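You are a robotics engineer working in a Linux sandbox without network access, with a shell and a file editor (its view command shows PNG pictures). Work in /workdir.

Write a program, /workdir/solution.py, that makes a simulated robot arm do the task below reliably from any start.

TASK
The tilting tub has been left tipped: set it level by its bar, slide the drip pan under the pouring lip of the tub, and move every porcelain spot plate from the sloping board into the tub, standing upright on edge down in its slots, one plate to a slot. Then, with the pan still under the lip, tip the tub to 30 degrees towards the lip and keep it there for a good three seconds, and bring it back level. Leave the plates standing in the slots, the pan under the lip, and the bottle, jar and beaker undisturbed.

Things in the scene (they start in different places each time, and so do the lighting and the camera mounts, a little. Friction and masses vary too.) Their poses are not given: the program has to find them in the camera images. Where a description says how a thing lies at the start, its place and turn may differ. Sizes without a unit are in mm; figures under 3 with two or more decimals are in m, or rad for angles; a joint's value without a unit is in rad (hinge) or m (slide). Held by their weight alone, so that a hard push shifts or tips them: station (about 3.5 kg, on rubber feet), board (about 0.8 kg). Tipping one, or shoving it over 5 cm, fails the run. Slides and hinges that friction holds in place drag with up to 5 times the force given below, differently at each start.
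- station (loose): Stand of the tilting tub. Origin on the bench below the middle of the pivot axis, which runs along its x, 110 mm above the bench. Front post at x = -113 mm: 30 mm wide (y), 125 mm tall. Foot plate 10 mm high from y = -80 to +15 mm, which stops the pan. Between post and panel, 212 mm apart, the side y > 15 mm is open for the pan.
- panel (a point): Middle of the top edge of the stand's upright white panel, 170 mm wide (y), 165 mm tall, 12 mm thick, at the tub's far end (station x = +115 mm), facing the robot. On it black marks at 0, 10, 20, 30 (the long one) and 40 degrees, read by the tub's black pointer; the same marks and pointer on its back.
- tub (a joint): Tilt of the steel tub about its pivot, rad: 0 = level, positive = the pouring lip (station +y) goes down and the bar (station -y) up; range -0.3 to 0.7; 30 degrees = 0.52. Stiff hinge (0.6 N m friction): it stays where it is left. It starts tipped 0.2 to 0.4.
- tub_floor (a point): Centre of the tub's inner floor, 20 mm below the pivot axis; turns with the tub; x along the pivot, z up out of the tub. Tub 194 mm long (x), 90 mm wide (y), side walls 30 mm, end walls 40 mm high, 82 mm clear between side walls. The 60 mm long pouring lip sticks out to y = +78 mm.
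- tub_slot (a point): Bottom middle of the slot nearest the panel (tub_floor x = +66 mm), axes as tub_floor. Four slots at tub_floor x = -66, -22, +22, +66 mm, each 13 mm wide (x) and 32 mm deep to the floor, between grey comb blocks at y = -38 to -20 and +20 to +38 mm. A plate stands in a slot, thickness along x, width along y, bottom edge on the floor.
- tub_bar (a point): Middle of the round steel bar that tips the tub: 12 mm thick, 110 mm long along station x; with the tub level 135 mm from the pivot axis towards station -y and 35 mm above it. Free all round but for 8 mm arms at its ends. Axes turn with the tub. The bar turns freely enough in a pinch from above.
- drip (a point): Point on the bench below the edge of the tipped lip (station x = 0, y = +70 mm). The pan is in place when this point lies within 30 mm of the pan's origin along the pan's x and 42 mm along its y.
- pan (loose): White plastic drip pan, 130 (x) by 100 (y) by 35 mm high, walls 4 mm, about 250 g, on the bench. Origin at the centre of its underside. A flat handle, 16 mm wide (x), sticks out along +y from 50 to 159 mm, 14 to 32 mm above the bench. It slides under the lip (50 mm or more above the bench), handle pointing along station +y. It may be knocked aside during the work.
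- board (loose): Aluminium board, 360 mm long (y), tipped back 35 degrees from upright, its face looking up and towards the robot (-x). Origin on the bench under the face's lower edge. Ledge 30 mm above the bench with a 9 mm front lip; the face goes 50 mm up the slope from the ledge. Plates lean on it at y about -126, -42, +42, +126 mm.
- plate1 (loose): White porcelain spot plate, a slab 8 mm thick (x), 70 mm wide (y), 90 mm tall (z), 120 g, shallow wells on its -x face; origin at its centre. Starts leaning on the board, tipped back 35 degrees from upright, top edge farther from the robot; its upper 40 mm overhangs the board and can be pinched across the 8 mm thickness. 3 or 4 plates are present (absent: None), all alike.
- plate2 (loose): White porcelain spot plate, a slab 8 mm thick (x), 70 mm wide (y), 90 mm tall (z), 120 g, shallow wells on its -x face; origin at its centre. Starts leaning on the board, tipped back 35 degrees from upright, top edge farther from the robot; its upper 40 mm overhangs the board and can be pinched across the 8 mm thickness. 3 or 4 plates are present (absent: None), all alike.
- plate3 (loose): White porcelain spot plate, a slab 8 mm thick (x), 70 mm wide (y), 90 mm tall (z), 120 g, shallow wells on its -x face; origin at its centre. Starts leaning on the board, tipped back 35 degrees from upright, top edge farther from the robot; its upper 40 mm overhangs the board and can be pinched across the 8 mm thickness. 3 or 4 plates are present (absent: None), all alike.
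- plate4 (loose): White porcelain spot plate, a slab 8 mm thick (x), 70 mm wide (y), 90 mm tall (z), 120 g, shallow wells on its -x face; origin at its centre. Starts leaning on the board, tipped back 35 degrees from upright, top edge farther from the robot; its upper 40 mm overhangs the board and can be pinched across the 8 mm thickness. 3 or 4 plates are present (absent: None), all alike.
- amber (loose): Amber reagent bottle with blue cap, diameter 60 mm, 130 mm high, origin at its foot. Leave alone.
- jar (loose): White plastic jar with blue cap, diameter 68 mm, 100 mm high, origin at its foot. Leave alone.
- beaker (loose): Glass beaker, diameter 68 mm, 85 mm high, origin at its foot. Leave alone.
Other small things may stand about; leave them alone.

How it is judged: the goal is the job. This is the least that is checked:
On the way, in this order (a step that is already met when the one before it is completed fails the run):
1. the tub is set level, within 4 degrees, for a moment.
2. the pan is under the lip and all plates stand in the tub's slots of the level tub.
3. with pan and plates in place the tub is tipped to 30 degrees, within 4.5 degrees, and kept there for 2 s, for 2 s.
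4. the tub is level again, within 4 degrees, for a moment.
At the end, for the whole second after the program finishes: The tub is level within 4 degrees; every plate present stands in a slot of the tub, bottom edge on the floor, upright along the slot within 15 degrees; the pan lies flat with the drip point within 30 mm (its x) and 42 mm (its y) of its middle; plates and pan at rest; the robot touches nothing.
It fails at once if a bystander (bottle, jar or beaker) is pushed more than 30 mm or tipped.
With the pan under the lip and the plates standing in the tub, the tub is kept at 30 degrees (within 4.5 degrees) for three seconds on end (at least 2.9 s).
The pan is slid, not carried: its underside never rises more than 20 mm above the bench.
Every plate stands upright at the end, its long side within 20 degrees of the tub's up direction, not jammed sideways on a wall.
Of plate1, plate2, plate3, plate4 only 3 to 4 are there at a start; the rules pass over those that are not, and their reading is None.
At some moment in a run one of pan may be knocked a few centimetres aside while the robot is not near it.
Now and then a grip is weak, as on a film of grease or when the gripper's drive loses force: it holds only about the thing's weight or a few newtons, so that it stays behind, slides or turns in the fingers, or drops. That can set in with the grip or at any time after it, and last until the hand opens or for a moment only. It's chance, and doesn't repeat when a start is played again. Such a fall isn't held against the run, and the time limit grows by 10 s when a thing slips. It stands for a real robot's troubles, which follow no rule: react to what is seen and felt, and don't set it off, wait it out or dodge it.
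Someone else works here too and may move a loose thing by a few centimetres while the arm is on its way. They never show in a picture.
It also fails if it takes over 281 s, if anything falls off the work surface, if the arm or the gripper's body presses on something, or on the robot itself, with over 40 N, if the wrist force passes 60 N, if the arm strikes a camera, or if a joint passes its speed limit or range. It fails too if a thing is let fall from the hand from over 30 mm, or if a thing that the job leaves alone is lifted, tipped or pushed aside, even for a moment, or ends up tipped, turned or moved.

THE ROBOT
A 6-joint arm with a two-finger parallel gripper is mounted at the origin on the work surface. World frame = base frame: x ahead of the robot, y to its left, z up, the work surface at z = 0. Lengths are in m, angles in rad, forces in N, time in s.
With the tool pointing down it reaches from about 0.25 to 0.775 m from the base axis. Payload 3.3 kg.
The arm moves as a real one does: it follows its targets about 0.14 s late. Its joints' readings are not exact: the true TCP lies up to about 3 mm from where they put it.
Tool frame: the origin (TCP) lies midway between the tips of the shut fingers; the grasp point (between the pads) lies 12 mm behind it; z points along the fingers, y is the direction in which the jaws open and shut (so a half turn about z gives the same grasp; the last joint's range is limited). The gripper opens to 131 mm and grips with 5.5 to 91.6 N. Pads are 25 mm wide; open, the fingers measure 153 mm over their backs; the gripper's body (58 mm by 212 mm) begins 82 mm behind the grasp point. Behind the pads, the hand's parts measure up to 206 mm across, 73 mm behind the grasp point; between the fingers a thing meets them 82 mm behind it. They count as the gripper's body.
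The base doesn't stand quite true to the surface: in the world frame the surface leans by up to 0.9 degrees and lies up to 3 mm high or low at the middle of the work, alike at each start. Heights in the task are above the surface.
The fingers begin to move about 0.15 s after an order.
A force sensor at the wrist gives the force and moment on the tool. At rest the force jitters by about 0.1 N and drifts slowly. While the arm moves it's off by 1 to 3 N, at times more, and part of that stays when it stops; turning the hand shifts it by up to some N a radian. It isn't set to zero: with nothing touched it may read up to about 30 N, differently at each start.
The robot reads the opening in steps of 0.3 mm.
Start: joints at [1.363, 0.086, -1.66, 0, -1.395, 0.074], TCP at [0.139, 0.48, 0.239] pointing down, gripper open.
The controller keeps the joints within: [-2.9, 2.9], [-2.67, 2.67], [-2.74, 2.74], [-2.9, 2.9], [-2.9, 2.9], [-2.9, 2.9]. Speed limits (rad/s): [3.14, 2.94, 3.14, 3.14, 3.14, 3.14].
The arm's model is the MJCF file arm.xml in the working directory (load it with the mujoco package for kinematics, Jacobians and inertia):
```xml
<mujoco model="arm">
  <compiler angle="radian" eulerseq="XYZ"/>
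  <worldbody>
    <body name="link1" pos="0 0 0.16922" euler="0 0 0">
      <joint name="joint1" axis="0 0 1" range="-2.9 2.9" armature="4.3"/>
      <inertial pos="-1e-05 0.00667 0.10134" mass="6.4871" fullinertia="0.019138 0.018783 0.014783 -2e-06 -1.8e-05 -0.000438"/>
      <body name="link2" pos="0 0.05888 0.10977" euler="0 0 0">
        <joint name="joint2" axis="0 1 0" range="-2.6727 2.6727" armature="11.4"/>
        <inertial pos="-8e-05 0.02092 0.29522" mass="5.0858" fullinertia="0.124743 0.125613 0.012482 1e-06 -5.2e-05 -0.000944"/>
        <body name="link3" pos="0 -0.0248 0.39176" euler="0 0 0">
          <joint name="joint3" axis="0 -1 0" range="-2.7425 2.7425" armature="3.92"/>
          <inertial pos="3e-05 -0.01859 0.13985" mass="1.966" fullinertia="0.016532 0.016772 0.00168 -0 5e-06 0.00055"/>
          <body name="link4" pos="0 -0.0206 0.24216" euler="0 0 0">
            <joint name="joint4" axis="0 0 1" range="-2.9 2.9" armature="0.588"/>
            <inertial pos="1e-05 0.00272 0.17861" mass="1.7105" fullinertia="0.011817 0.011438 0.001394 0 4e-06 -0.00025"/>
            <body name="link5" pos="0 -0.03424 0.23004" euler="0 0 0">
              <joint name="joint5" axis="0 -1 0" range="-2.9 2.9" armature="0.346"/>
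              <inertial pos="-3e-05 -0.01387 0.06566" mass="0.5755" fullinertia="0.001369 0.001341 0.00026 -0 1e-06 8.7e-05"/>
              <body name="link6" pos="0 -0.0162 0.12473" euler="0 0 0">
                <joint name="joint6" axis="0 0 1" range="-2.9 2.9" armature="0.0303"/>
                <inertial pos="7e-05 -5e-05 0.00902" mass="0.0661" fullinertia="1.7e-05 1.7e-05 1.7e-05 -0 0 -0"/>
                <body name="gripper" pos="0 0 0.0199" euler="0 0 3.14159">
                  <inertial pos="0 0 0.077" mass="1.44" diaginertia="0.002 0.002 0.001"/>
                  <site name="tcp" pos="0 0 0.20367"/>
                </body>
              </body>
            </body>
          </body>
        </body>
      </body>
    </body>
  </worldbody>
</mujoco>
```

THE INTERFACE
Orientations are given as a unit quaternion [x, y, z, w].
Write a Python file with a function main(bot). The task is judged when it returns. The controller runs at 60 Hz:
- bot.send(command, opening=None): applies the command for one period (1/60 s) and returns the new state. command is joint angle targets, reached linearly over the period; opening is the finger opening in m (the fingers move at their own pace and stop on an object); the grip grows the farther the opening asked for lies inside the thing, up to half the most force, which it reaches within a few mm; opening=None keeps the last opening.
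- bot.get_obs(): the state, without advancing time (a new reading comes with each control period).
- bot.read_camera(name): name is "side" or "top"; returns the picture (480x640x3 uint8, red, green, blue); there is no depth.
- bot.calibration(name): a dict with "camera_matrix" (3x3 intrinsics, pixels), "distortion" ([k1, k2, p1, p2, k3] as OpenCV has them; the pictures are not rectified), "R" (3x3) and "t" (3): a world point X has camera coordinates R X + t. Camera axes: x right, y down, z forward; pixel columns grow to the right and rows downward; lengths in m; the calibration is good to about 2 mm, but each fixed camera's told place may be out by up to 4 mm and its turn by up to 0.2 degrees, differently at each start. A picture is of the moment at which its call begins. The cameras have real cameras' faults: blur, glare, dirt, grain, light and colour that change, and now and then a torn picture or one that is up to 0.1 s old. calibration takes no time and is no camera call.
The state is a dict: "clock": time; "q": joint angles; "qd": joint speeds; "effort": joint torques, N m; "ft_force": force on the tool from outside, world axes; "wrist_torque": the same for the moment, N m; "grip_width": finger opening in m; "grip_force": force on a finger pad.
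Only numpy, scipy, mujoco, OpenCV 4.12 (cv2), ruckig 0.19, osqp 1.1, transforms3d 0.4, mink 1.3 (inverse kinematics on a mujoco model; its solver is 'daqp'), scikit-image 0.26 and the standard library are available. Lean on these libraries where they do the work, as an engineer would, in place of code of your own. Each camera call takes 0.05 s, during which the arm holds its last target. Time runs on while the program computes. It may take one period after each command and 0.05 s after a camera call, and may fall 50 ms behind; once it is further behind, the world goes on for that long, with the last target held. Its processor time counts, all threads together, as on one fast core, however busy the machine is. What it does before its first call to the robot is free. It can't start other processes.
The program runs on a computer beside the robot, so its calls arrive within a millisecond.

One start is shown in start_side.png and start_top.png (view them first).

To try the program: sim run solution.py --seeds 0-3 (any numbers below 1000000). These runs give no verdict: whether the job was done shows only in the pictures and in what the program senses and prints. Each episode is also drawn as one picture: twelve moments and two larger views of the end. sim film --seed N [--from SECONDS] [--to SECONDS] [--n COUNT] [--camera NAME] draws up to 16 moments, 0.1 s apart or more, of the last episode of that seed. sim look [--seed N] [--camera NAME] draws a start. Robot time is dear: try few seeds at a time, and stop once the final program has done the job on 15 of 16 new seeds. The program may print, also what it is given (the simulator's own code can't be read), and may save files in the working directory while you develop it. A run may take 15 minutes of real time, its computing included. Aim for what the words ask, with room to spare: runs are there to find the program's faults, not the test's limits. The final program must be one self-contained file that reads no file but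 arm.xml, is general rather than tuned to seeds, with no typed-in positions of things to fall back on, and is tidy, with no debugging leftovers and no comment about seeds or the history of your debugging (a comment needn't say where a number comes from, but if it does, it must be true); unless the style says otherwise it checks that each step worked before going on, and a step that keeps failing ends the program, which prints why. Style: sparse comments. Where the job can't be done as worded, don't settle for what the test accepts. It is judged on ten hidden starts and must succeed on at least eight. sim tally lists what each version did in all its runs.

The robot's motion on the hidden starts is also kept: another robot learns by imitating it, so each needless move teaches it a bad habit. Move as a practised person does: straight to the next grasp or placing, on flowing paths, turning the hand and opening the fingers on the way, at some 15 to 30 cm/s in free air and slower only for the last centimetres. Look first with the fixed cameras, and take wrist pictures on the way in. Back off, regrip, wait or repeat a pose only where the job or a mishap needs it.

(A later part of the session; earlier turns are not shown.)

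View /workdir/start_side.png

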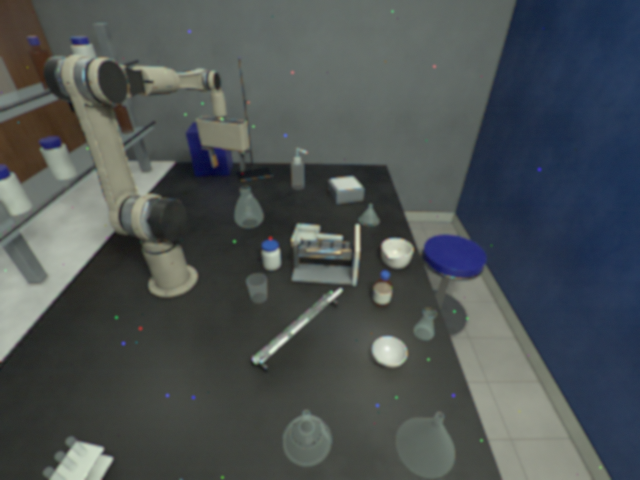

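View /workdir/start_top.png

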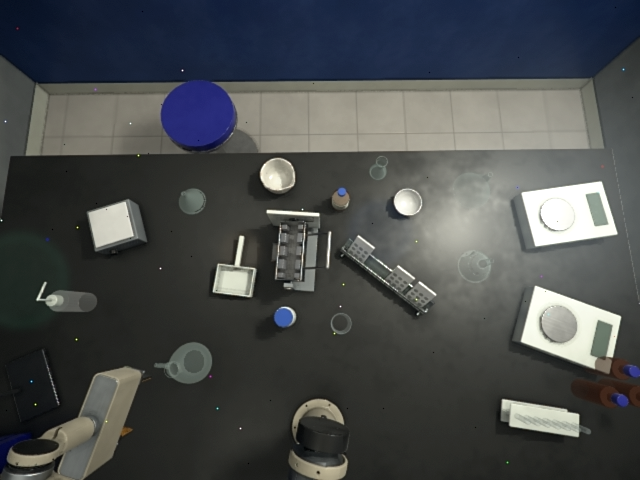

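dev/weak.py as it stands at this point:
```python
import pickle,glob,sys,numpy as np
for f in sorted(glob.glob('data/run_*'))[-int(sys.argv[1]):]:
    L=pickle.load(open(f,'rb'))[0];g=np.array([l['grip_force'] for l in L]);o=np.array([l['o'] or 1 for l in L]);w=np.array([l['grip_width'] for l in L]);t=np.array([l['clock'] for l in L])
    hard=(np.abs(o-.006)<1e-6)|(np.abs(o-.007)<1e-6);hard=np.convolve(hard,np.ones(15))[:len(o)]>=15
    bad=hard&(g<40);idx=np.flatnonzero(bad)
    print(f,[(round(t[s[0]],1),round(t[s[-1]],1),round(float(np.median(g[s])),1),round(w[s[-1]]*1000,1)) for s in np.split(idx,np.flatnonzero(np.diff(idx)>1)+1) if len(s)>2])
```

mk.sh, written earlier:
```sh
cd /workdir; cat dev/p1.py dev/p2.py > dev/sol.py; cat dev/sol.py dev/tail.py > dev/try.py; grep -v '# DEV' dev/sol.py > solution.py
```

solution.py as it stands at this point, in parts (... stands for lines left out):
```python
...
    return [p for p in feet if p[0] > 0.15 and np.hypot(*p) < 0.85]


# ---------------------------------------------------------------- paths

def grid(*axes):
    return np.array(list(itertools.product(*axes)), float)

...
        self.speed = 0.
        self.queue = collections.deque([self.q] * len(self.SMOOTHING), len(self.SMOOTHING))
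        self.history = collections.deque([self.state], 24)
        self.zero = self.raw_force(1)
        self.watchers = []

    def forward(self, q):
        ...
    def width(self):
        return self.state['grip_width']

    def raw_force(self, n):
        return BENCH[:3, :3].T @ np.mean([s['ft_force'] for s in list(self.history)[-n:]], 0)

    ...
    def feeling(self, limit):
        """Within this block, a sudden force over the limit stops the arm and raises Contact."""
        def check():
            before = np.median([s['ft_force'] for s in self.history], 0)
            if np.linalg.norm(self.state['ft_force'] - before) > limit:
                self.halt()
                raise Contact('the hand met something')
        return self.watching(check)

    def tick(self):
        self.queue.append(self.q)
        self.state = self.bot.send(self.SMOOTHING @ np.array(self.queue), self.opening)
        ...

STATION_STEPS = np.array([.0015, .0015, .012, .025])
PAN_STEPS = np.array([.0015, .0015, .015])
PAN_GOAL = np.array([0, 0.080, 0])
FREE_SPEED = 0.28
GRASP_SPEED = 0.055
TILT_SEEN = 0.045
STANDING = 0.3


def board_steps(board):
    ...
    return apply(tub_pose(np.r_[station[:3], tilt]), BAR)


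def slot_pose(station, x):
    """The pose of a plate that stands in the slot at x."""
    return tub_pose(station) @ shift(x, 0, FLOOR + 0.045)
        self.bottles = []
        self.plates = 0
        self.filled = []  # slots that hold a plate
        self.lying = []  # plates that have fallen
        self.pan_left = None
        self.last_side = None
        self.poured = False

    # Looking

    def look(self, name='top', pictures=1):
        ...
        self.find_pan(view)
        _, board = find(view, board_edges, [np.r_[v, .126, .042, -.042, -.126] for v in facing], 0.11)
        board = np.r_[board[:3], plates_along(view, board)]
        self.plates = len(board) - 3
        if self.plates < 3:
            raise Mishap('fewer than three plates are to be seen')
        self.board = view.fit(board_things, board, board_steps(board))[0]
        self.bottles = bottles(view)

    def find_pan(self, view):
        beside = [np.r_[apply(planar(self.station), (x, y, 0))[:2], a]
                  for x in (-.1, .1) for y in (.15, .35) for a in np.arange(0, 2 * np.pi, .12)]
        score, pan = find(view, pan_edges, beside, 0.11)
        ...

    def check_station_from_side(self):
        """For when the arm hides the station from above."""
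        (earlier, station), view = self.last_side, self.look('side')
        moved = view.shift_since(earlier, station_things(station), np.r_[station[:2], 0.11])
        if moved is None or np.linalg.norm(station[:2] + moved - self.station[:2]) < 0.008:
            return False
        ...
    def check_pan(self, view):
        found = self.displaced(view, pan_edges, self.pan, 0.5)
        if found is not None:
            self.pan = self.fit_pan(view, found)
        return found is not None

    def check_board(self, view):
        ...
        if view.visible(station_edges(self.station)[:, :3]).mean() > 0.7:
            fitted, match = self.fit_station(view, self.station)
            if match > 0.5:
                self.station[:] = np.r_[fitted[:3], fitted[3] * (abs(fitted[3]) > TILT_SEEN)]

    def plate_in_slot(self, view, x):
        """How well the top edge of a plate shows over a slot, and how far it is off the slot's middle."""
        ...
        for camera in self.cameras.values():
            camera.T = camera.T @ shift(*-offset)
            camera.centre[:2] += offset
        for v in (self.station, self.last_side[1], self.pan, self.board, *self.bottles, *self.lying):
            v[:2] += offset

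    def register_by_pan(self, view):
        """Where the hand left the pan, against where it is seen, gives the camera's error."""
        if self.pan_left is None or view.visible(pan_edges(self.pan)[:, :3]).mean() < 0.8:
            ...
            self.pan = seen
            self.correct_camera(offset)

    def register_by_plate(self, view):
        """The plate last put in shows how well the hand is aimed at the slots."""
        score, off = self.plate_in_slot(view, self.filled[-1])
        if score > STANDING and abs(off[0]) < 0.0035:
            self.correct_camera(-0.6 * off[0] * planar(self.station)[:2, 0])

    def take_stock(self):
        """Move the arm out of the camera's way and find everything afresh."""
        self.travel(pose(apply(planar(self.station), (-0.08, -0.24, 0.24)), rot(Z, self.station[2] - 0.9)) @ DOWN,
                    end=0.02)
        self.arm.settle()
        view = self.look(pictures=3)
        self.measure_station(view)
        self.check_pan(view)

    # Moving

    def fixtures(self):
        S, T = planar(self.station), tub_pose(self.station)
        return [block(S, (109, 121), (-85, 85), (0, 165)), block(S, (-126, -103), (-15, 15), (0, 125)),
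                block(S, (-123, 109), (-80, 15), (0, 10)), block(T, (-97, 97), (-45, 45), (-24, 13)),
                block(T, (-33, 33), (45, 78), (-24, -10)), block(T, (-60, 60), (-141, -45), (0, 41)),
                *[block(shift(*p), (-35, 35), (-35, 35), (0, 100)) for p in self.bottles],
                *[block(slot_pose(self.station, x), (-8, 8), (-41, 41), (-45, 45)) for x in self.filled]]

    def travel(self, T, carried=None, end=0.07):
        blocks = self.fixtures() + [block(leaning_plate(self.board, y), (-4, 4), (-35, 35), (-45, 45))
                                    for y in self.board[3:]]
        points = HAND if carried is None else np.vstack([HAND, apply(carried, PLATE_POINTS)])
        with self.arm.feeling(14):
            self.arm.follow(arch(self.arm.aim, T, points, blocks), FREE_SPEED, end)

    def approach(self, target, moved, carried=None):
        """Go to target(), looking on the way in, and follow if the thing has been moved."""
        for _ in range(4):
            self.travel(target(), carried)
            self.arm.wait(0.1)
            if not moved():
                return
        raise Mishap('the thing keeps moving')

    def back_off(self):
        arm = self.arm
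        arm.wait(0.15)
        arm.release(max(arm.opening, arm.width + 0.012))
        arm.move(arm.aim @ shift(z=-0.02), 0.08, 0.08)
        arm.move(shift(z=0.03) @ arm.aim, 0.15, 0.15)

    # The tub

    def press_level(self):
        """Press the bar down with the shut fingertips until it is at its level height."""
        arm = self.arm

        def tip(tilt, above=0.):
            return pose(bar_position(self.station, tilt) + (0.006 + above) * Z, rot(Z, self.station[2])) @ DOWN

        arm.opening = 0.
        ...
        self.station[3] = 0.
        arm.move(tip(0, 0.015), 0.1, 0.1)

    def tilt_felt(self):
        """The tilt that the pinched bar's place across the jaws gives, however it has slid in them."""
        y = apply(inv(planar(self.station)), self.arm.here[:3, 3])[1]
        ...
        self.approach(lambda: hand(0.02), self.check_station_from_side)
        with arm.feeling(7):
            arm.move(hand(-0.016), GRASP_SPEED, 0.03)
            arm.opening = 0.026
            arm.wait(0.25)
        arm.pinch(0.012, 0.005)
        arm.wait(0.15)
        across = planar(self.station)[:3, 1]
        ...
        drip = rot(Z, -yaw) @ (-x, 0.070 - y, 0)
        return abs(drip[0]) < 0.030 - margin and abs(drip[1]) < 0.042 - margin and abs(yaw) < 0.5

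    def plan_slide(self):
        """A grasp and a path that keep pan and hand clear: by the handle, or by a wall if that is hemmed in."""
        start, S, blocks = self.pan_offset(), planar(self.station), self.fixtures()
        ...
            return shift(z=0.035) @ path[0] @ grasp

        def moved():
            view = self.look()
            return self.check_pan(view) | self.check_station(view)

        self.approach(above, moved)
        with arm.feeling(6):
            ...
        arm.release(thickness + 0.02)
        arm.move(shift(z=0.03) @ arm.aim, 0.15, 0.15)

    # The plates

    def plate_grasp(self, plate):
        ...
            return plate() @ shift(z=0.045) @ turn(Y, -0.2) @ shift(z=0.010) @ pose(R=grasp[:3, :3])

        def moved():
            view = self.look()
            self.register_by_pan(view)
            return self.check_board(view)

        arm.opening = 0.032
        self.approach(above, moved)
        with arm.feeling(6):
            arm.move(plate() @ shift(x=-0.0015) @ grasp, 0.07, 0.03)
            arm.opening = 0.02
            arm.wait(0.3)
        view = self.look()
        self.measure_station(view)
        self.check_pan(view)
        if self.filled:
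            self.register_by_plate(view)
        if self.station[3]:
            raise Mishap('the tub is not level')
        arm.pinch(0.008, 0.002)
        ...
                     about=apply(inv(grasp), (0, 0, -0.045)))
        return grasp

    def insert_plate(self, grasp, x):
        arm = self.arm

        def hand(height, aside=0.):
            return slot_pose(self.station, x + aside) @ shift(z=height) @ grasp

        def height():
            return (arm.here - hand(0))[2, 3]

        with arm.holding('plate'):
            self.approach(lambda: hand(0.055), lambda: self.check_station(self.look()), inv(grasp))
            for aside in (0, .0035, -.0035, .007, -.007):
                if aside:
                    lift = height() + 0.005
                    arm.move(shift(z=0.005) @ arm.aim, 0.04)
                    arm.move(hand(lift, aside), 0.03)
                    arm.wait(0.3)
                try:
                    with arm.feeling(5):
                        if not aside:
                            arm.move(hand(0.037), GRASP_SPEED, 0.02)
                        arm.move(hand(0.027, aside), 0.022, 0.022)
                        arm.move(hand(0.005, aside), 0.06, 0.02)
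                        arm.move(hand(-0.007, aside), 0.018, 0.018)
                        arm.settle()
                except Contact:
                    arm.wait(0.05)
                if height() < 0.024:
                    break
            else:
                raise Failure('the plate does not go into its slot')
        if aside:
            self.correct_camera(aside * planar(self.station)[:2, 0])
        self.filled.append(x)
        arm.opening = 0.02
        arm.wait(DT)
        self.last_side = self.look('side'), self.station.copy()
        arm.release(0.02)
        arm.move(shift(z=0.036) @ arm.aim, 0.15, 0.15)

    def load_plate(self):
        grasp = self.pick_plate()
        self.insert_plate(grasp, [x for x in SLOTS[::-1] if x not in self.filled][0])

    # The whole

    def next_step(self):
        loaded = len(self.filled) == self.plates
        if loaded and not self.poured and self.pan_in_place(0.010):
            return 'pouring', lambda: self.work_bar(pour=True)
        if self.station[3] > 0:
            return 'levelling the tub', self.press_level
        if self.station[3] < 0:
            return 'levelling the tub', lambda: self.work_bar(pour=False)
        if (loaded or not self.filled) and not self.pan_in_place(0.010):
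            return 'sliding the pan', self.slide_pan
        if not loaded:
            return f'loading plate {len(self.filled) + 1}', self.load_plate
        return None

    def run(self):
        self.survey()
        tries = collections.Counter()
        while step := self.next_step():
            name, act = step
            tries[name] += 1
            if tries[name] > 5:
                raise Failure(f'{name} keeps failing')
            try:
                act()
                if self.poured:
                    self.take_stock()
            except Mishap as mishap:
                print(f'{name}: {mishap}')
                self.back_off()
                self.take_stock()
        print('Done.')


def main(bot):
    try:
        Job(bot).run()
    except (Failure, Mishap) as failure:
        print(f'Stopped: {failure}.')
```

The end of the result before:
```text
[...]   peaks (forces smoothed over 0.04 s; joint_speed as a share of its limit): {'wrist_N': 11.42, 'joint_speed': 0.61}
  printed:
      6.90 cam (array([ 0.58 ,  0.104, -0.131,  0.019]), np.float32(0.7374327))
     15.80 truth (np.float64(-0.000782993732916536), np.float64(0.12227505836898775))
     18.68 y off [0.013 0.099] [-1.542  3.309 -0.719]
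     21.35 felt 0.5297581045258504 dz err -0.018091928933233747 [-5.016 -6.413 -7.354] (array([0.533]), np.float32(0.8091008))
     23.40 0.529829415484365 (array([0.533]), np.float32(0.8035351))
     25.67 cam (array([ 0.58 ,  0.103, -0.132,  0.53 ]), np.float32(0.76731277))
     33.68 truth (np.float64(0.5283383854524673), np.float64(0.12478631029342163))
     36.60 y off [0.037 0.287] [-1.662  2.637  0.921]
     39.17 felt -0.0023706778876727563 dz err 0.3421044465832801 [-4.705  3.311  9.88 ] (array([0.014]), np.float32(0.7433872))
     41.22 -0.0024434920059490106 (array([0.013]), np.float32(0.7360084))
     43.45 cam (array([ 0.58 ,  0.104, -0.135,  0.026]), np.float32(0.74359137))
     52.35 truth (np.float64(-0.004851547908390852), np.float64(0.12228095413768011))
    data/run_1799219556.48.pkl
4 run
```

```bash
cd /workdir; python - <<'E'
s=open('dev/p2.py').read()
def rep(a,b,n=1):
    global s
    assert s.count(a)>=1,a
    s=s.replace(a,b)
def between(a,b,new):
    global s
    i=s.index(a);j=s.index(b,i);s=s[:i]+new+s[j:]
rep('''

# ---------------------------------------------------------------- paths''','''

def beaker(view):
    """The foot of the glass beaker, in a list that is empty if its rim doesn't show."""
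    rim = outline((1, *[(34 * np.cos(a), 34 * np.sin(a), 85) for a in np.linspace(0, 2 * np.pi, 33)]))
    inner = outline((1, *[(29 * np.cos(a), -29 * np.sin(a), 85) for a in np.linspace(0, 2 * np.pi, 33)]))
    score, foot = view.search(lambda v: placed(shift(*v), np.vstack([rim, inner])), np.array(workspace()), 0.11)[0]
    return [foot] if score > 0.25 else []


# ---------------------------------------------------------------- paths''')
rep('''        self.zero = self.raw_force(1)
''','''        self.zero = self.wrench(1)
''')
between("    def raw_force","    def hulls",'''    def wrench(self, n):
        return np.median([np.r_[s['ft_force'], s['wrist_torque']] for s in list(self.history)[-n:]], 0)

    def tare(self):
        self.zero = self.wrench(24)

    @property
    def force(self):
        return (self.wrench(2) - self.zero)[:3] @ BENCH[:3, :3]

    def support(self, z):
        """The point at height z where the force that is felt from below acts."""
        force, moment = (self.wrench(2) - self.zero).reshape(2, 3) @ BENCH[:3, :3]
        sensor = apply(self.here, (0, 0, -0.2037))
        drop = z - sensor[2]
        return sensor + np.r_[(np.array([-moment[1], moment[0]]) + drop * force[:2]) / max(force[2], 1), drop]

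''')
rep('''            before = np.median([s['ft_force'] for s in self.history], 0)
            if np.linalg.norm(self.state['ft_force'] - before) > limit:
''','''            self.tare()
            if np.linalg.norm(self.state['ft_force'] - self.zero[:3]) > limit:
''')
rep('''    def tick(self):''','''    def touch(self, limit, *moves):
        """Make the moves (pose, speed, end speed) until something is felt."""
        try:
            with self.feeling(limit):
                for move in moves:
                    self.move(*move)
                self.settle()
        except Contact:
            self.wait(0.05)

    def tick(self):''')
rep("TILT_SEEN = 0.045\nSTANDING = 0.3\n","LEVEL_READING = 0.013  # the fit reads a level tub as tipped by about this much\nSTANDING = 0.42  # edge evidence of a plate in a slot\n")
rep('''def slot_pose(''','''def lying_plate(v):
    return planar(v) @ shift(z=0.004) @ turn(Y, np.pi / 2)


def slot_pose(''')
rep("        self.lying = []  # plates that have fallen\n","")
rep("*self.bottles, *self.lying)","*self.bottles)")
rep("        self.poured = False\n\n    # Looking","        self.pouring = self.poured = False\n\n    # Looking")
rep('''        (earlier, station), view = self.last_side, self.look('side')
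        moved = view.shift_since(''','''        earlier, station = self.last_side
        if abs(station[3] - self.station[3]) > 0.03:
            return False
        moved = self.look('side').shift_since(''')
rep('''                self.station[:] = np.r_[fitted[:3], fitted[3] * (abs(fitted[3]) > TILT_SEEN)]
''','''                self.station[:] = np.r_[fitted[:3], fitted[3] * (abs(fitted[3] - LEVEL_READING) > 0.04)]

    def tilt_seen(self, view):
        """The tilt that best explains the picture, the stand's pose being known; None if too much is hidden."""
        def things(tilt):
            return self.loaded_station(np.r_[self.station[:3], tilt])

        tilts = np.arange(-0.3, 0.71, 0.04)
        score, seen = view.evidence([placed(tub_pose(np.r_[self.station[:3], t]), TUB_EDGES) for t in tilts])
        starts = {round(self.station[3], 2), round(tilts[score.argmax()], 2)}
        fits = [view.fit(things, [t], STATION_STEPS[3:], pan_things(self.pan), rounds=6) for t in starts]
        print('  tilts', starts, fits, seen.max())  # DEV
        tilt, match = max(fits, key=lambda f: f[1])
        return tilt[0] if match > 0.5 and seen.max() > 0.1 else None
''')
between("    def register_by_pan","    def register_by_plate",'''    def register_by_pan(self, view, point, jaws):
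        """A point that the pinch has centred, against where it is seen, gives the camera's error across the jaws."""
        seen = self.fit_pan(view, view.search(pan_edges, around(self.pan, (-.03, 0, .03)), 0.015)[0][1])
        miss = jaws @ (apply(planar(seen), point) - apply(planar(self.pan), point))[:2]
        print('  pan miss', miss * 1000, (seen - self.pan) * 1000, view.visible(pan_edges(self.pan)[:, :3]).mean())  # DEV
        if np.linalg.norm((seen - self.pan)[:2]) < 0.016 and abs(miss) < 0.011 and abs(seen[2] - self.pan[2]) < 0.06:
            self.pan = seen
            self.correct_camera(-miss * jaws)

''')
between("    def take_stock","    # Moving",'''    def take_stock(self):
        """Move the arm out of the camera's way and find everything afresh."""
        unloaded = len(self.filled) < self.plates
        azimuth = np.arctan2(self.board[1], self.board[0]) - 0.65
        aside = rot(Z, azimuth) @ (0.4, 0, 0.25) if unloaded else apply(planar(self.station), (-0.08, -0.31, 0.24))
        self.travel(pose(aside, rot(Z, self.station[2] - 0.9)) @ DOWN, end=0.02)
        self.arm.settle()
        view = self.look(pictures=3)
        self.check_station(view)
        self.station[3] = self.tilt_seen(view) or self.station[3]
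        self.measure_station(view)
        self.check_pan(view)
        if view.search(pan_edges, [self.pan], 0.004)[0][0] < 0.3:
            self.find_pan(view)
        slots = {x: self.plate_in_slot(view, x) for x in SLOTS}
        print('  stock', slots, self.pan_offset())  # DEV
        self.filled = [x for x, (score, off) in slots.items()
                       if score > STANDING - 0.1 * (x in self.filled) and np.abs(off).max() < 0.016]
        if unloaded:
            self.check_board(view)
            board = np.r_[self.board[:3], plates_along(view, self.board)]
            self.board = view.fit(board_things, board, board_steps(board))[0] if len(board) > 3 else board
            print('  board', self.board)  # DEV
        return view

''')
between("    def travel(","    def approach",'''    def obstacles(self):
        return self.fixtures() + [block(leaning_plate(self.board, y), (-4, 4), (-35, 35), (-45, 45))
                                  for y in self.board[3:]]

    def travel(self, T, grasp=None, end=0.07):
        points = HAND if grasp is None else np.vstack([HAND, apply(inv(grasp), PLATE_POINTS)])
        with self.arm.feeling(14):
            self.arm.follow(arch(self.arm.aim, T, points, self.obstacles()), FREE_SPEED, end)

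''')
rep("def approach(self, target, moved, carried=None)","def approach(self, target, moved, grasp=None)");rep("self.travel(target(), carried)","self.travel(target(), grasp)")
between("    def back_off","    # The tub",'''    def back_off(self):
        """Let go, and draw the hand out while it straightens up."""
        arm = self.arm
        arm.wait(0.15)
        arm.release(min(0.13, max(arm.opening, arm.width + 0.012)))
        arm.move(arm.aim @ shift(z=-0.012), 0.06, 0.06)
        T = arm.aim @ shift(z=-0.03)
        T[:3, :3] = rot(np.cross(T[:3, 2], -Z), 0.5) @ T[:3, :3]
        if np.linalg.norm((T[:3, 3] - bar_position(self.station, 0.3))[:2]) < 0.05:
            T[2, 3] = max(T[2, 3], 0.235)
        arm.move(T, 0.15, 0.15)

''')
between("    def tilt_felt","    # The pan",'''    def swing(self, goal):
        """Turn the tub by the pinched bar, giving way along the bar's arms. The hand's height tells the tilt."""
        arm, S, speed = self.arm, planar(self.station)[:3, :3], 0.
        sense = np.sign(goal - self.station[3])
        for _ in range(420):
            lever = S @ rot(X, -self.station[3]) @ BAR
            radial = lever / np.linalg.norm(lever)
            left, strain, z = sense * (goal - self.station[3]), arm.force @ radial, arm.here[2, 3]
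            if left < 0.007:
                self.station[3] = goal
                return
            if np.linalg.norm(arm.force) > 42:
                raise Mishap('the tub is stuck')
            wanted = np.clip(0.35 * left, 0.008, 0.055) * max(0., 1 - abs(strain) / 20)
            speed += np.clip(wanted - speed, -0.2 * DT, 0.2 * DT)
            arm.nudge((sense * speed * np.cross(radial, S[:, 0]) + 0.001 * strain * radial) * DT)
            # The bar rolls along a pad as it turns, so the hand has that much farther to go.
            self.station[3] += (arm.here[2, 3] - z) / (np.linalg.norm(lever[:2]) + BAR_RADIUS)
        raise Mishap('the tub did not follow the hand')

    def pour(self):
        for _ in range(3):
            self.swing(POUR)
            since = self.arm.state['clock']
            self.arm.wait(0.2)
            view = self.look()
            self.check_pan(view)
            if not self.pan_in_place(0.004):
                return
            tilt = self.tilt_seen(view)
            if tilt is None or abs(tilt - POUR) < 0.045:
                self.arm.wait(since + HOLD - self.arm.state['clock'])
                self.check_pan(self.look())
                self.poured = self.pan_in_place(0.004)
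                return
            print('pouring: the bar has slid in the fingers')
            self.station[3] = tilt
        raise Mishap('the tub does not reach its mark')

    def turn_tub(self, pour):
        """Pinch the bar, pour if that is asked for, and leave the tub level."""
        arm = self.arm

        def hand(above):
            return pose(bar_position(self.station, self.station[3]) + above * Z, rot(Z, self.station[2])) @ ACROSS

        def moved():
            self.check_pan(self.look())
            return self.check_station_from_side()

        arm.opening = 0.036
        self.approach(lambda: hand(0.02), moved)
        if pour and not self.pan_in_place(0.008):
            return
        with arm.feeling(7):
            arm.move(hand(-0.016), GRASP_SPEED, 0.03)
            arm.opening = 0.026
            arm.wait(0.25)
        arm.tare()
        arm.pinch(2 * BAR_RADIUS, 0.005)
        print('  bar', arm.force, (arm.here - hand(-0.016))[:3, 3] * 1000)  # DEV
        self.pouring = pour
        with arm.holding('bar'):
            if pour:
                self.pour()
            self.pouring = False
            self.swing(0.)
            arm.wait(0.05)
        arm.release(0.036)
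        arm.move(shift(z=0.03) @ arm.aim, 0.15, 0.15)

''')
rep("(0.006 + above) * Z","(BAR_RADIUS + above) * Z")
between("    def plan_slide","    # The plates",'''    def pan_route(self):
        """The shortest way to turn and slide the pan under the lip that keeps it clear."""
        start, S, blocks = self.pan_offset(), planar(self.station), self.fixtures()
        s, span = np.linspace(0, 1, 24), np.linalg.norm(start[:2] - PAN_GOAL)
        routes, tried = [], []
        for out, back, late in itertools.product((0, .04, .09), (.25 * span, .06, .1), (0, .3)):
            xy = bezier(s, start[:2], start[:2] - (0.3 * start[0], -out), PAN_GOAL + (0, back), PAN_GOAL)
            routes.append((np.linalg.norm(np.diff(xy, axis=0), axis=1).sum() + 0.01 * late,
                           np.c_[xy, start[2] * (1 - ease(s, late, 0.85))]))
        for _, route in sorted(routes, key=lambda r: r[0]):
            path = S @ np.array([planar(v) for v in route])
            gap = clearance(path, PAN_POINTS, blocks)
            wanted = np.minimum(0.02, np.minimum(gap[0] + 0.02 * s, gap[-1] + 0.03 * (1 - s)))
            tried.append(((gap - wanted).min(), path))
            if tried[-1][0] > -0.002:
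                break
        return max(tried, key=lambda t: t[0])[1]

    def pan_grasp(self):
        """The hand in the pan's frame, and the thickness pinched: the handle, or a wall if that is hemmed in."""
        route = self.pan_route()
        path = np.array([*[shift(z=z) @ route[0] for z in (0.03, 0.06, 0.09)], *route])
        grasps = [(shift(0, 0.115, 0.014) @ DOWN, 0.016),
                  *[(shift(x, 0.025, 0.018) @ turn(X, -0.25) @ DOWN, 0.004) for x in (-0.063, 0.063)]]
        room = [min(0.018, clearance(path @ grasp, HAND, self.fixtures()).min()) for grasp, _ in grasps]
        print('  slide', self.pan_offset(), room)  # DEV
        if max(room) < 0.004:
            raise Mishap('there is no room to take hold of the pan')
        return grasps[np.argmax(room)]

    def slide_pan(self):
        arm = self.arm
        grasp = thickness = None

        def above():
            nonlocal grasp, thickness
            grasp, thickness = self.pan_grasp()
            arm.opening = thickness + 0.028
            return shift(z=0.035) @ planar(self.pan) @ grasp

        def moved():
            view = self.look()
            return self.check_pan(view) | self.check_station(view)

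        def pan_in_hand():
            T = arm.here @ inv(grasp)
            return np.r_[T[:2, 3], np.arctan2(T[1, 0], T[0, 0])]

        self.approach(above, moved)
        with arm.feeling(6):
            arm.move(planar(self.pan) @ grasp, GRASP_SPEED, 0.03)
            arm.opening = thickness + 0.016
            arm.wait(0.25)
        # A light pinch, eased up a little, lets the pan droop and slide on the bench without jamming.
        arm.pinch(thickness, 0.0004)
        self.pan = pan_in_hand()
        view = self.look()
        if view.visible(pan_edges(self.pan)[:, :3]).mean() > 0.3:
            self.register_by_pan(view, grasp[:3, 3], planar(self.pan)[:2, 0])
        held = inv(planar(self.pan)) @ arm.aim
        path = self.pan_route() @ held
        with arm.feeling(22):
            arm.follow(shift(z=0.003) @ path, 0.15, 0.02, 0.3, wrist=1.0)
            arm.move(shift(z=0.0005) @ path[-1], 0.02)
            arm.wait(0.35)
        if arm.state['grip_force'] < 0.6:
            raise Mishap('the pan slipped out of the fingers')
        self.pan = pan_in_hand()
        self.pan_left = grasp[:3, 3]
        arm.release(thickness + 0.02)
        arm.move(shift(z=0.03) @ arm.aim, 0.15, 0.15)

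''')
rep("PAN_GOAL = np.array([0, 0.080, 0])","PAN_GOAL = np.array([0, 0.078])\nHOLD = 3.4")
rep('''            self.register_by_pan(view)
''','''            if self.pan_left is not None and view.visible(pan_edges(self.pan)[:, :3]).mean() > 0.7:
                self.register_by_pan(view, self.pan_left, planar(self.pan)[:2, 0])
                self.pan_left = None
''')
rep('''            arm.opening = 0.02
            arm.wait(0.3)
''','''            arm.opening = 0.018
            arm.wait(0.3)
''')
rep("        arm.tare()  # DEV\n","")
rep('''            self.pan = self.fit_pan(view, found)
''','''            self.pan, self.pan_left = self.fit_pan(view, found), None
''')
rep('''        self.measure_station(view)
        self.check_pan(view)
        if self.filled:''','''        self.measure_station(view)
        if self.pan_left is not None and view.visible(pan_edges(self.pan)[:, :3]).mean() > 0.7:
            self.register_by_pan(view, self.pan_left, planar(self.pan)[:2, 0])
        self.pan_left = None
        self.check_pan(view)
        if self.filled:''')
# register once, while the hand waits at the plate
rep('''            view = self.look()
            if self.pan_left is not None and view.visible(pan_edges(self.pan)[:, :3]).mean() > 0.7:
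                self.register_by_pan(view, self.pan_left, planar(self.pan)[:2, 0])
                self.pan_left = None
''','''            view = self.look()
            self.register_after_slide(view)
''')
rep('''        if self.pan_left is not None and view.visible(pan_edges(self.pan)[:, :3]).mean() > 0.7:
            self.register_by_pan(view, self.pan_left, planar(self.pan)[:2, 0])
        self.pan_left = None
''','''        self.register_after_slide(view)
''')
rep('''    def register_by_plate''','''    def register_after_slide(self, view):
        if self.pan_left is not None and view.visible(pan_edges(self.pan)[:, :3]).mean() > 0.7:
            self.register_by_pan(view, self.pan_left, planar(self.pan)[:2, 0])
            self.pan_left = None

    def register_by_plate''')
between("    def insert_plate","def main",'''    def insert_plate(self, grasp, x):
        """Lower the plate into the slot at x, feeling for the way in. Returns whether it reached the floor."""
        arm, aside, shifts = self.arm, np.zeros(2), [.0035, -.0035, .007, -.007]

        def hand(height):
            return slot_pose(self.station, x) @ shift(*aside, height) @ grasp

        self.approach(lambda: hand(0.058), lambda: self.check_station(self.look()), grasp)
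        lead_in = [(hand(0.038), GRASP_SPEED, 0.02)]
        for _ in range(7):
            arm.touch(5, *lead_in, (hand(0.026), 0.024, 0.024), (hand(0.005), 0.05, 0.02), (hand(-0.007), 0.018, 0.018))
            height = (arm.here - hand(0))[2, 3]
            point = arm.support(PIVOT_HEIGHT + (0.01 if height > 0.008 else FLOOR))
            across = (point - (arm.here @ inv(grasp))[:3, 3]) @ planar(self.station)[:3, 1]
            print('  insert', aside * 1000, height * 1000, across * 1000, arm.force)  # DEV
            # A plate that has slid in the fingers meets the floor early; one that has swung lands on a side wall.
            if height < 0.008 or (height < 0.027 and abs(across) < 0.034):
                self.correct_camera(aside[0] * planar(self.station)[:2, 0])
                return True
            arm.move(hand(height + 0.006), 0.04)
            if height < 0.029 or abs(across) > 0.0375:
                aside[1] -= 0.005 * np.sign(across)
            elif shifts:
                aside[0] = shifts.pop(0)
            else:
                break
            arm.move(hand(height + 0.006), 0.03)
            arm.wait(0.3)
            lead_in = []
        arm.move(hand(0.065), 0.1, 0.1)
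        return False

    def lean_on_board(self, grasp):
        """Put the plate in the hand on a free place of the board, where it settles true."""
        def room(y):
            gap = min([abs(y - other) for other in self.board[3:]], default=1.)
            hand = clearance([leaning_plate(self.board, y) @ grasp], HAND, self.fixtures())[0]
            return min(gap - 0.075, hand, 0.04) - 0.01 * abs(y) - (self.arm.stretch(place(y, 0.036)) > 0.85)

        def place(y, up, out=0.001):
            return leaning_plate(self.board, y) @ shift(-out, 0, up) @ grasp

        arm, y = self.arm, max(np.arange(-0.13, 0.135, 0.01), key=room)
        with arm.holding('plate'):
            self.travel(leaning_plate(self.board, y) @ shift(x=-0.012) @ turn(Y, -0.2) @ shift(z=0.05) @ grasp, grasp)
            with arm.feeling(14):
                arm.move(place(y, 0.03), 0.06, 0.04)
            arm.touch(6, (place(y, 0.004), 0.035, 0.02), (place(y, -0.006), 0.02, 0.02))
        print('  seated', y, apply(inv(leaning_plate(self.board, y)), (arm.here @ inv(grasp))[:3, 3]) * 1000)  # DEV
        self.board = np.r_[self.board[:3], sorted([*self.board[3:], y], reverse=True)]

    def load_plate(self):
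        arm, x = self.arm, [x for x in SLOTS[::-1] if x not in self.filled][0]
        grasp = self.pick_plate()
        with arm.holding('plate'):
            inserted = self.insert_plate(grasp, x)
        if not inserted:
            self.lean_on_board(grasp)
            raise Mishap('it would not go into its slot')
        self.filled.append(x)
        arm.opening = 0.02
        arm.wait(DT)
        self.last_side = self.look('side'), self.station.copy()
        arm.release(0.02)
        arm.move(shift(z=0.036) @ arm.aim, 0.15, 0.15)

    def recover_plate(self):
        """Pick a fallen plate off the bench by its edges and lean it on the board again."""
        arm, view = self.arm, self.take_stock()
        if len(self.filled) == self.plates or len(self.board) > 3:
            return
        guesses = [np.array([x, y, a]) for x, y in workspace() for a in np.arange(0, np.pi, 0.12)]
        score, v = find(view, lambda v: placed(planar(v), FLAT_EDGES), guesses, 0.11)
        print('  lying', score, v)  # DEV
        if score < 0.45:
            raise Failure('a plate has fallen where it cannot be picked up')
        v = view.fit(lambda v: [(BLANK, lying_plate(v))], v, PAN_STEPS)[0]
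        v[2] = self.board[2] + wrap(2 * (v[2] - self.board[2])) / 2
        ends = [v] + [v - (0, 0, np.pi * np.sign(v[2] - self.board[2]))] * int(abs(v[2] - self.board[2]) > 0.7)
        blocks = [*self.fixtures(), block(planar(self.board), (-35, 35), (-180, 180), (0, 72)),
                  *[block(shift(*p), (-34, 34), (-34, 34), (0, 85)) for p in beaker(view)]]
        points = np.vstack([PALM, grid((-.012, .012), (-.052, .052), (0, -.03, -.06))])

        def room(option):
            end, lean = option
            path = [shift(z=z) @ planar(end) @ shift(0.017, 0, 0.007) @ turn(Y, lean) @ ACROSS for z in (0, .04, .08)]
            return min(clearance(path, points, blocks).min(), 0.015)

        end, lean = max(itertools.product(ends, (0.5, 0.25)), key=room)
        print('  lying', end, lean, room((end, lean)), beaker(view))  # DEV
        if room((end, lean)) < 0.003:
            raise Failure('there is no room to take hold of the fallen plate')

        def hand(z):
            return planar(end) @ shift(0.017, 0, z + 0.0125 * np.sin(lean)) @ turn(Y, lean) @ ACROSS

        arm.opening = 0.09
        self.travel(hand(0.04))
        arm.touch(4, (hand(0.012), GRASP_SPEED, 0.02), (hand(-0.006), 0.018, 0.018))
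        print('  down', (arm.here - hand(0))[:3, 3] * 1000)  # DEV
        if (arm.here - hand(0))[2, 3] > 0.005:
            raise Mishap('the fingers did not reach the bench')
        arm.move(shift(z=0.0012) @ arm.here, 0.02)
        arm.pinch(0.070, 0.004)
        grasp = inv(lying_plate(end)) @ arm.aim
        with arm.holding('plate'):
            arm.move(shift(z=0.04) @ arm.aim, 0.1, 0.1)
        self.lean_on_board(grasp)
        self.back_off()
        self.take_stock()

    # The whole

    def next_step(self):
        loaded, tilt = len(self.filled) == self.plates, self.station[3]
        if loaded and not self.poured and self.pan_in_place(0.008) and (self.pouring or not tilt):
            return 'pouring', lambda: self.turn_tub(pour=True)
        if tilt > 0:
            return 'levelling the tub', self.press_level
        if tilt < 0:
            return 'levelling the tub', lambda: self.turn_tub(pour=False)
        if (loaded or not self.filled) and not self.pan_in_place(0.008):
            return 'sliding the pan', self.slide_pan
        if not loaded and len(self.board) > 3:
            return f'loading plate {len(self.filled) + 1}', self.load_plate
        if not loaded:
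            return 'picking up a fallen plate', self.recover_plate
        return None

    def run(self):
        tries = collections.Counter()
        while step := (self.next_step() if self.plates else ('looking at the bench', self.survey)):
            name, act = step
            tries[name] += 1
            if tries[name] > 5:
                raise Failure(f'{name} keeps failing')
            try:
                act()
                if self.poured:
                    self.take_stock()
            except Mishap as mishap:
                print(f'{name}: {mishap}')
                if self.plates:
                    self.back_off()
                    self.take_stock()
        print(f'Done: {self.plates} plates stand in the level tub, poured over the pan.')


''')
rep('''        self.plates = len(board) - 3
        if self.plates < 3:''','''        if len(board) < 6:''')
rep('''        self.bottles = bottles(view)
''','''        self.bottles = bottles(view)
        self.plates = len(board) - 3
        print(self.station, self.pan, self.board, self.bottles)  # DEV
''')
rep('''        print('  camera offset', offset * 1000)  # DEV''','''        print('  camera offset', offset * 1000) if offset.any() else 0  # DEV''')
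open('dev/p2.py','w').write(s)
s=open('dev/p1.py').read()
rep("SLOTS = ","BAR_RADIUS = 0.006\nSLOTS = ")
open('dev/p1.py','w').write(s)
E
sh dev/mk.sh; sim run dev/try.py --seeds 4-7 | grep -v "drawn\|  press\|  station"; python dev/weak.py 4
```

```text
seed 4: ran (51.57 s, 0.73 s of it while the program computed)
  peaks (forces smoothed over 0.04 s; joint_speed as a share of its limit): {'wrist_N': 16.67, 'joint_speed': 0.6}
  printed:
      0.00 [ 0.581  0.103 -0.128  0.324] [0.439 0.361 4.752] [ 0.457 -0.222 -0.446  0.127  0.04  -0.122] [array([ 0.831, -0.035]), array([0.39, 0.11])]
      5.42   slide [-0.173  0.238 -1.403] [0.018, 0.018, np.float64(0.007544773355297399)]
      8.89   pan miss -0.2724562968525682 [  0.276   2.165 -16.348] 0.5826086956521739
      8.89   camera offset [ 0.011 -0.272]
     14.14   pan miss 2.351764844466796 [ -0.093   5.354 -26.485] 1.0
     14.14   camera offset [-2.337  0.264]
     15.64   plate [-1.406  0.006 -0.077] 45.781506299972534 0.007905 [ 0.278  0.083 -1.051]
     20.02   insert [0. 0.] -6.758220451643703 -24.642415130675555 [0.181 0.064 0.029]
     22.96   standing 0.6197101 [-2.669  0.447]
     22.96   camera offset [ 1.588 -0.206]
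     23.49   plate [-2.71  -0.457 -0.943] 45.78333914279938 0.007905 [ 0.096 -0.18  -1.049]
     27.74   insert [0. 0.] -3.061925680718031 10.082471643465894 [-2.607  0.892 18.037]
     31.23   standing 0.6476392 [-0.518  0.741]
     31.23   camera offset [ 0.308 -0.04 ]
     31.76   plate [-1.725 -0.15  -0.266] 45.79107105731964 0.007905 [-0.022 -0.368 -0.86 ]
     36.56   insert [0. 0.] -2.5684210623323764 10.845961545181765 [-2.891  0.541 16.346]
     39.69   bar [ 0.132  2.838 -0.281] [0.127 0.059 0.083]
     42.09   tilts {np.float64(0.52), np.float64(0.54)} [(array([0.545]), np.float32(0.8295473)), (array([0.545]), np.float32(0.83059746))] 0.2
     49.79   tilts {np.float64(0.0), np.float64(-0.02)} [(array([0.017]), np.float32(0.74120957)), (array([0.02]), np.float32(0.7381679))] 1.0
     49.79   stock {0.066: (np.float32(0.35569632), array([ 0.015, -0.006])), 0.022: (np.float32(0.65120065), array([-0.   ,  0.006])), -0.022: (np.float32(0.62273633), array([-0.   ,  0.003])), -0.066: (np.float32(0.6116399), array([-0.002,  0.003]))} [ 0.001  0.084 -0.008]
     49.79 Done: 3 plates stand in the level tub, poured over the pan.
    data/run_1799219745.52.pkl
seed 5: ran (56.13 s, 0.64 s of it while the program computed)
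  peaks (forces smoothed over 0.04 s; joint_speed as a share of its limit): {'wrist_N': 14.28, 'joint_speed': 0.53}; upsets: ['pan knocked at 22.8 s']
  printed:
      0.00 [ 0.583  0.104 -0.072  0.232] [0.474 0.397 4.872] [ 0.519 -0.237 -0.695  0.129  0.044 -0.038] [array([ 0.767, -0.053]), array([0.331, 0.157])]
      5.22   slide [-0.129  0.285 -1.34 ] [0.018, 0.018, np.float64(0.010930876307025703)]
      8.87   pan miss 1.9633078272097102 [  0.393  -0.285 -14.081] 0.5826086956521739
      8.87   camera offset [-0.311  1.938]
     14.22   pan miss 2.228937764605007 [  0.279  -1.147 -16.384] 1.0
     14.22   camera offset [-2.225  0.128]
     15.70   plate [-1.392 -0.006 -0.228] 45.79811096191406 0.007905 [-0.17  -0.132 -1.03 ]
     19.87   insert [0. 0.] -2.218683046276121 31.187226871374516 [-1.557 -1.428 15.593]
     22.92 the pan has been moved [ 0.599  0.181 -0.084] [ 0.013  0.076 -0.013]
     22.92   standing 0.6274071 [-1.558  4.718]
     22.92   camera offset [ 0.932 -0.067]
     23.45   plate [-2.033 -0.526 -0.646] 45.78925967216492 0.007905 [ 0.327 -0.136 -1.377]
     27.67   insert [0. 0.] -2.4162059959651483 34.68710378943266 [-1.72  -0.479 14.289]
     30.92 the pan has been moved [ 0.629  0.173 -0.121] [ 0.043  0.07  -0.05 ]
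     30.92   standing 0.67631274 [-0.04   2.144]
     30.92   camera offset [ 0.024 -0.002]
     31.45   plate [-1.397  0.005 -0.207] 45.792027711868286 0.007905 [-0.089 -0.301 -1.513]
     35.90   insert [0. 0.] -2.193733568532835 28.7733670601464 [-1.519 -0.125 12.969]
     36.40   slide [ 0.043  0.07  -0.05 ] [0.018, np.float64(0.008716235942689707), np.float64(0.0)]
     39.25   pan miss 0.7746027890308744 [-0.354 -0.36  -9.418] 0.782608695652174
     39.25   camera offset [-0.769  0.093]
     44.45   bar [0.276 0.04  0.698] [ 0.039 -0.656  0.043]
     46.78   tilts {np.float64(0.52), np.float64(0.5)} [(array([0.521]), np.float32(0.8023251)), (array([0.525]), np.float32(0.77841467))] 0.22727272727272727
     54.45   tilts {np.float64(0.0), np.float64(-0.06)} [(array([0.004]), np.float32(0.79959536)), (array([-0.001]), np.float32(0.7942005))] 1.0
     54.45   stock {0.066: (np.float32(0.16758716), array([-0.003, -0.006])), 0.022: (np.float32(0.629144), array([-0.001,  0.003])), -0.022: (np.float32(0.7180187), array([0.   , 0.003])), -0.066: (np.float32(0.648659), array([-0.001,  0.002]))} [0.001 0.08  0.012]
     54.45 Done: 3 plates stand in the level tub, poured over the pan.
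    data/run_1799219750.20.pkl
seed 6: ran (56.92 s, 0.58 s of it while the program computed)
  peaks (forces smoothed over 0.04 s; joint_speed as a share of its limit): {'wrist_N': 19.96, 'joint_speed': 0.54}; upsets: ['pan knocked at 13.2 s']
  printed:
      0.00 [ 0.544  0.104 -0.036  0.401] [0.522 0.377 4.68 ] [ 0.45  -0.189 -0.599  0.123 -0.04  -0.13 ] [array([ 0.781, -0.04 ]), array([0.369, 0.18 ])]
      5.42   slide [-0.032  0.272 -1.568] [0.018, np.float64(0.007532270663785964), np.float64(0.010930876307025744)]
      8.95   pan miss 0.6844623666762021 [-0.22  -0.211 -4.055] 0.591304347826087
      8.95   camera offset [0.022 0.684]
     14.10   pan miss 0.06898211554721624 [ -1.094  17.461 -15.054] 1.0
     15.09 the pan has been moved [ 0.548  0.226 -0.04 ] [-0.     0.121 -0.003]
     15.62   plate [-1.464 -0.026 -0.124] 45.772756934165955 0.007905 [ 0.496  0.249 -1.063]
     19.98   insert [0. 0.] -0.8123034483938085 -1.0685123951037763 [-3.377  1.568 20.851]
     23.04   standing 0.68086684 [-1.75  0.16]
     23.04   camera offset [ 1.049 -0.04 ]
     23.57   plate [-2.193 -0.565 -0.546] 45.765005350112915 0.007905 [ 0.221 -0.736 -1.019]
     27.77   insert [0. 0.] -0.8621839977006052 -1.0983758730028403 [-2.711  1.525 19.56 ]
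     31.16   standing 0.69088376 [0.804 2.192]
     31.16   camera offset [-0.482  0.019]
     31.69   plate [-1.131  0.152  0.195] 45.755510330200195 0.007905 [-0.1    0.14  -1.115]
     36.36   insert [0. 0.] -0.3902581243862835 -4.049394585175458 [-3.007  1.548 17.026]
     36.86   slide [-0.001  0.121 -0.002] [0.018, np.float64(0.007532270663785964), np.float64(0.01093087630702573)]
     39.79   pan miss 0.9454135906176317 [ -0.418  -0.775 -11.592] 0.782608695652174
     39.79   camera offset [-0.945  0.037]
     44.91   bar [0.011 7.68  0.199] [ 0.116  0.207 -0.008]
     47.48   tilts {np.float64(0.52), np.float64(0.54)} [(array([0.537]), np.float32(0.7203053)), (array([0.537]), np.float32(0.7216946))] 0.15454545454545454
     55.19   tilts {np.float64(0.0), np.float64(-0.1)} [(array([0.012]), np.float32(0.71527123)), (array([-0.024]), np.float32(0.68942434))] 1.0
     55.19   stock {0.066: (np.float32(0.122111335), array([-0.007, -0.001])), 0.022: (np.float32(0.7486172), array([0.001, 0.005])), -0.022: (np.float32(0.63761634), array([0.001, 0.008])), -0.066: (np.float32(0.70434874), array([-0.   ,  0.004]))} [0.001 0.079 0.013]
     55.19 Done: 3 plates stand in the level tub, poured over the pan.
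    data/run_1799219749.16.pkl
seed 7: ran (60.7 s, 0.62 s of it while the program computed)
  peaks (forces smoothed over 0.04 s; joint_speed as a share of its limit): {'wrist_N': 26.52, 'joint_speed': 0.6}; upsets: ['pan knocked at 13.7 s']
  printed:
      0.00 [ 0.59   0.155 -0.08   0.272] [0.48  0.322 4.576] [ 0.533 -0.28  -0.437  0.126  0.043 -0.128] [array([ 0.799, -0.13 ]), array([0.397, 0.103])]
      5.06   slide [-0.123  0.157 -1.627] [np.float64(0.0), 0.018, np.float64(0.0)]
      8.44   pan miss 1.4954210373595596 [-0.134 -1.262 -8.971] 0.4782608695652174
      8.44   camera offset [0.203 1.482]
     13.93   pan miss -16.436536658594704 [-14.317  13.471  51.141] 1.0
     14.82 the pan has been moved [0.546 0.249 0.041] [-0.051  0.088  0.122]
     15.36   plate [-2.003  0.087 -0.107] 45.7530552148819 0.007905 [-0.692  0.207  0.631]
     18.59   insert [0. 0.] 32.358642946765855 12.514290685797697 [-2.938 -2.936 16.208]
     19.79   insert [3.5 0. ] 32.55053897188592 10.792615309616194 [-3.806 -1.77  28.833]
     21.99   insert [-3.5  0. ] 0.7545668920578563 7.712629855734933 [-2.447 -1.982 17.095]
     21.99   camera offset [-3.489  0.282]
     25.34   standing 0.5748236 [-0.715  0.415]
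     25.34   camera offset [ 0.428 -0.035]
     25.88   plate [-1.793 -0.216 -0.107] 45.79800367355347 0.007905 [-0.518  0.191 -0.454]
     30.38   insert [0. 0.] -1.534284778684808 -2.4415474658957113 [-2.544 -0.665 18.108]
     34.21   standing 0.55793977 [-0.282  1.98 ]
     34.21   camera offset [ 0.169 -0.014]
     34.74   plate [-1.567 -0.003 -0.066] 45.78907012939453 0.007905 [ 0.481 -0.272 -0.86 ]
     39.74   insert [0. 0.] -0.9025110400721348 -15.252256979457762 [-1.086  0.991 10.226]
     40.24   slide [-0.051  0.088  0.122] [0.018, 0.018, np.float64(0.010930876307025758)]
     43.14   pan miss 0.9162333516633828 [ -0.244  -0.247 -10.176] 0.782608695652174
     43.14   camera offset [-0.915 -0.038]
     48.56   bar [-0.281  8.783  0.049] [ 0.167  0.224 -0.005]
     51.14   tilts {np.float64(0.52), np.float64(0.54)} [(array([0.551]), np.float32(0.73464507)), (array([0.546]), np.float32(0.7301463))] 0.2636363636363636
     58.91   tilts {np.float64(0.0), np.float64(-0.06)} [(array([0.01]), np.float32(0.7416761)), (array([0.007]), np.float32(0.7410326))] 1.0
     58.91   stock {0.066: (np.float32(0.33901876), array([-0.004, -0.002])), 0.022: (np.float32(0.6502397), array([0.   , 0.006])), -0.022: (np.float32(0.61913997), array([0.   , 0.004])), -0.066: (np.float32(0.607876), array([-0.   ,  0.006]))} [0.    0.078 0.015]
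     58.91 Done: 3 plates stand in the level tub, poured over the pan.
    data/run_1799219752.23.pkl
4 run
data/run_1799219745.52.pkl [(np.float64(15.8), np.float64(20.0), 28.9, np.float64(7.9))]
data/run_1799219749.16.pkl []
data/run_1799219750.20.pkl []
data/run_1799219752.23.pkl []
```

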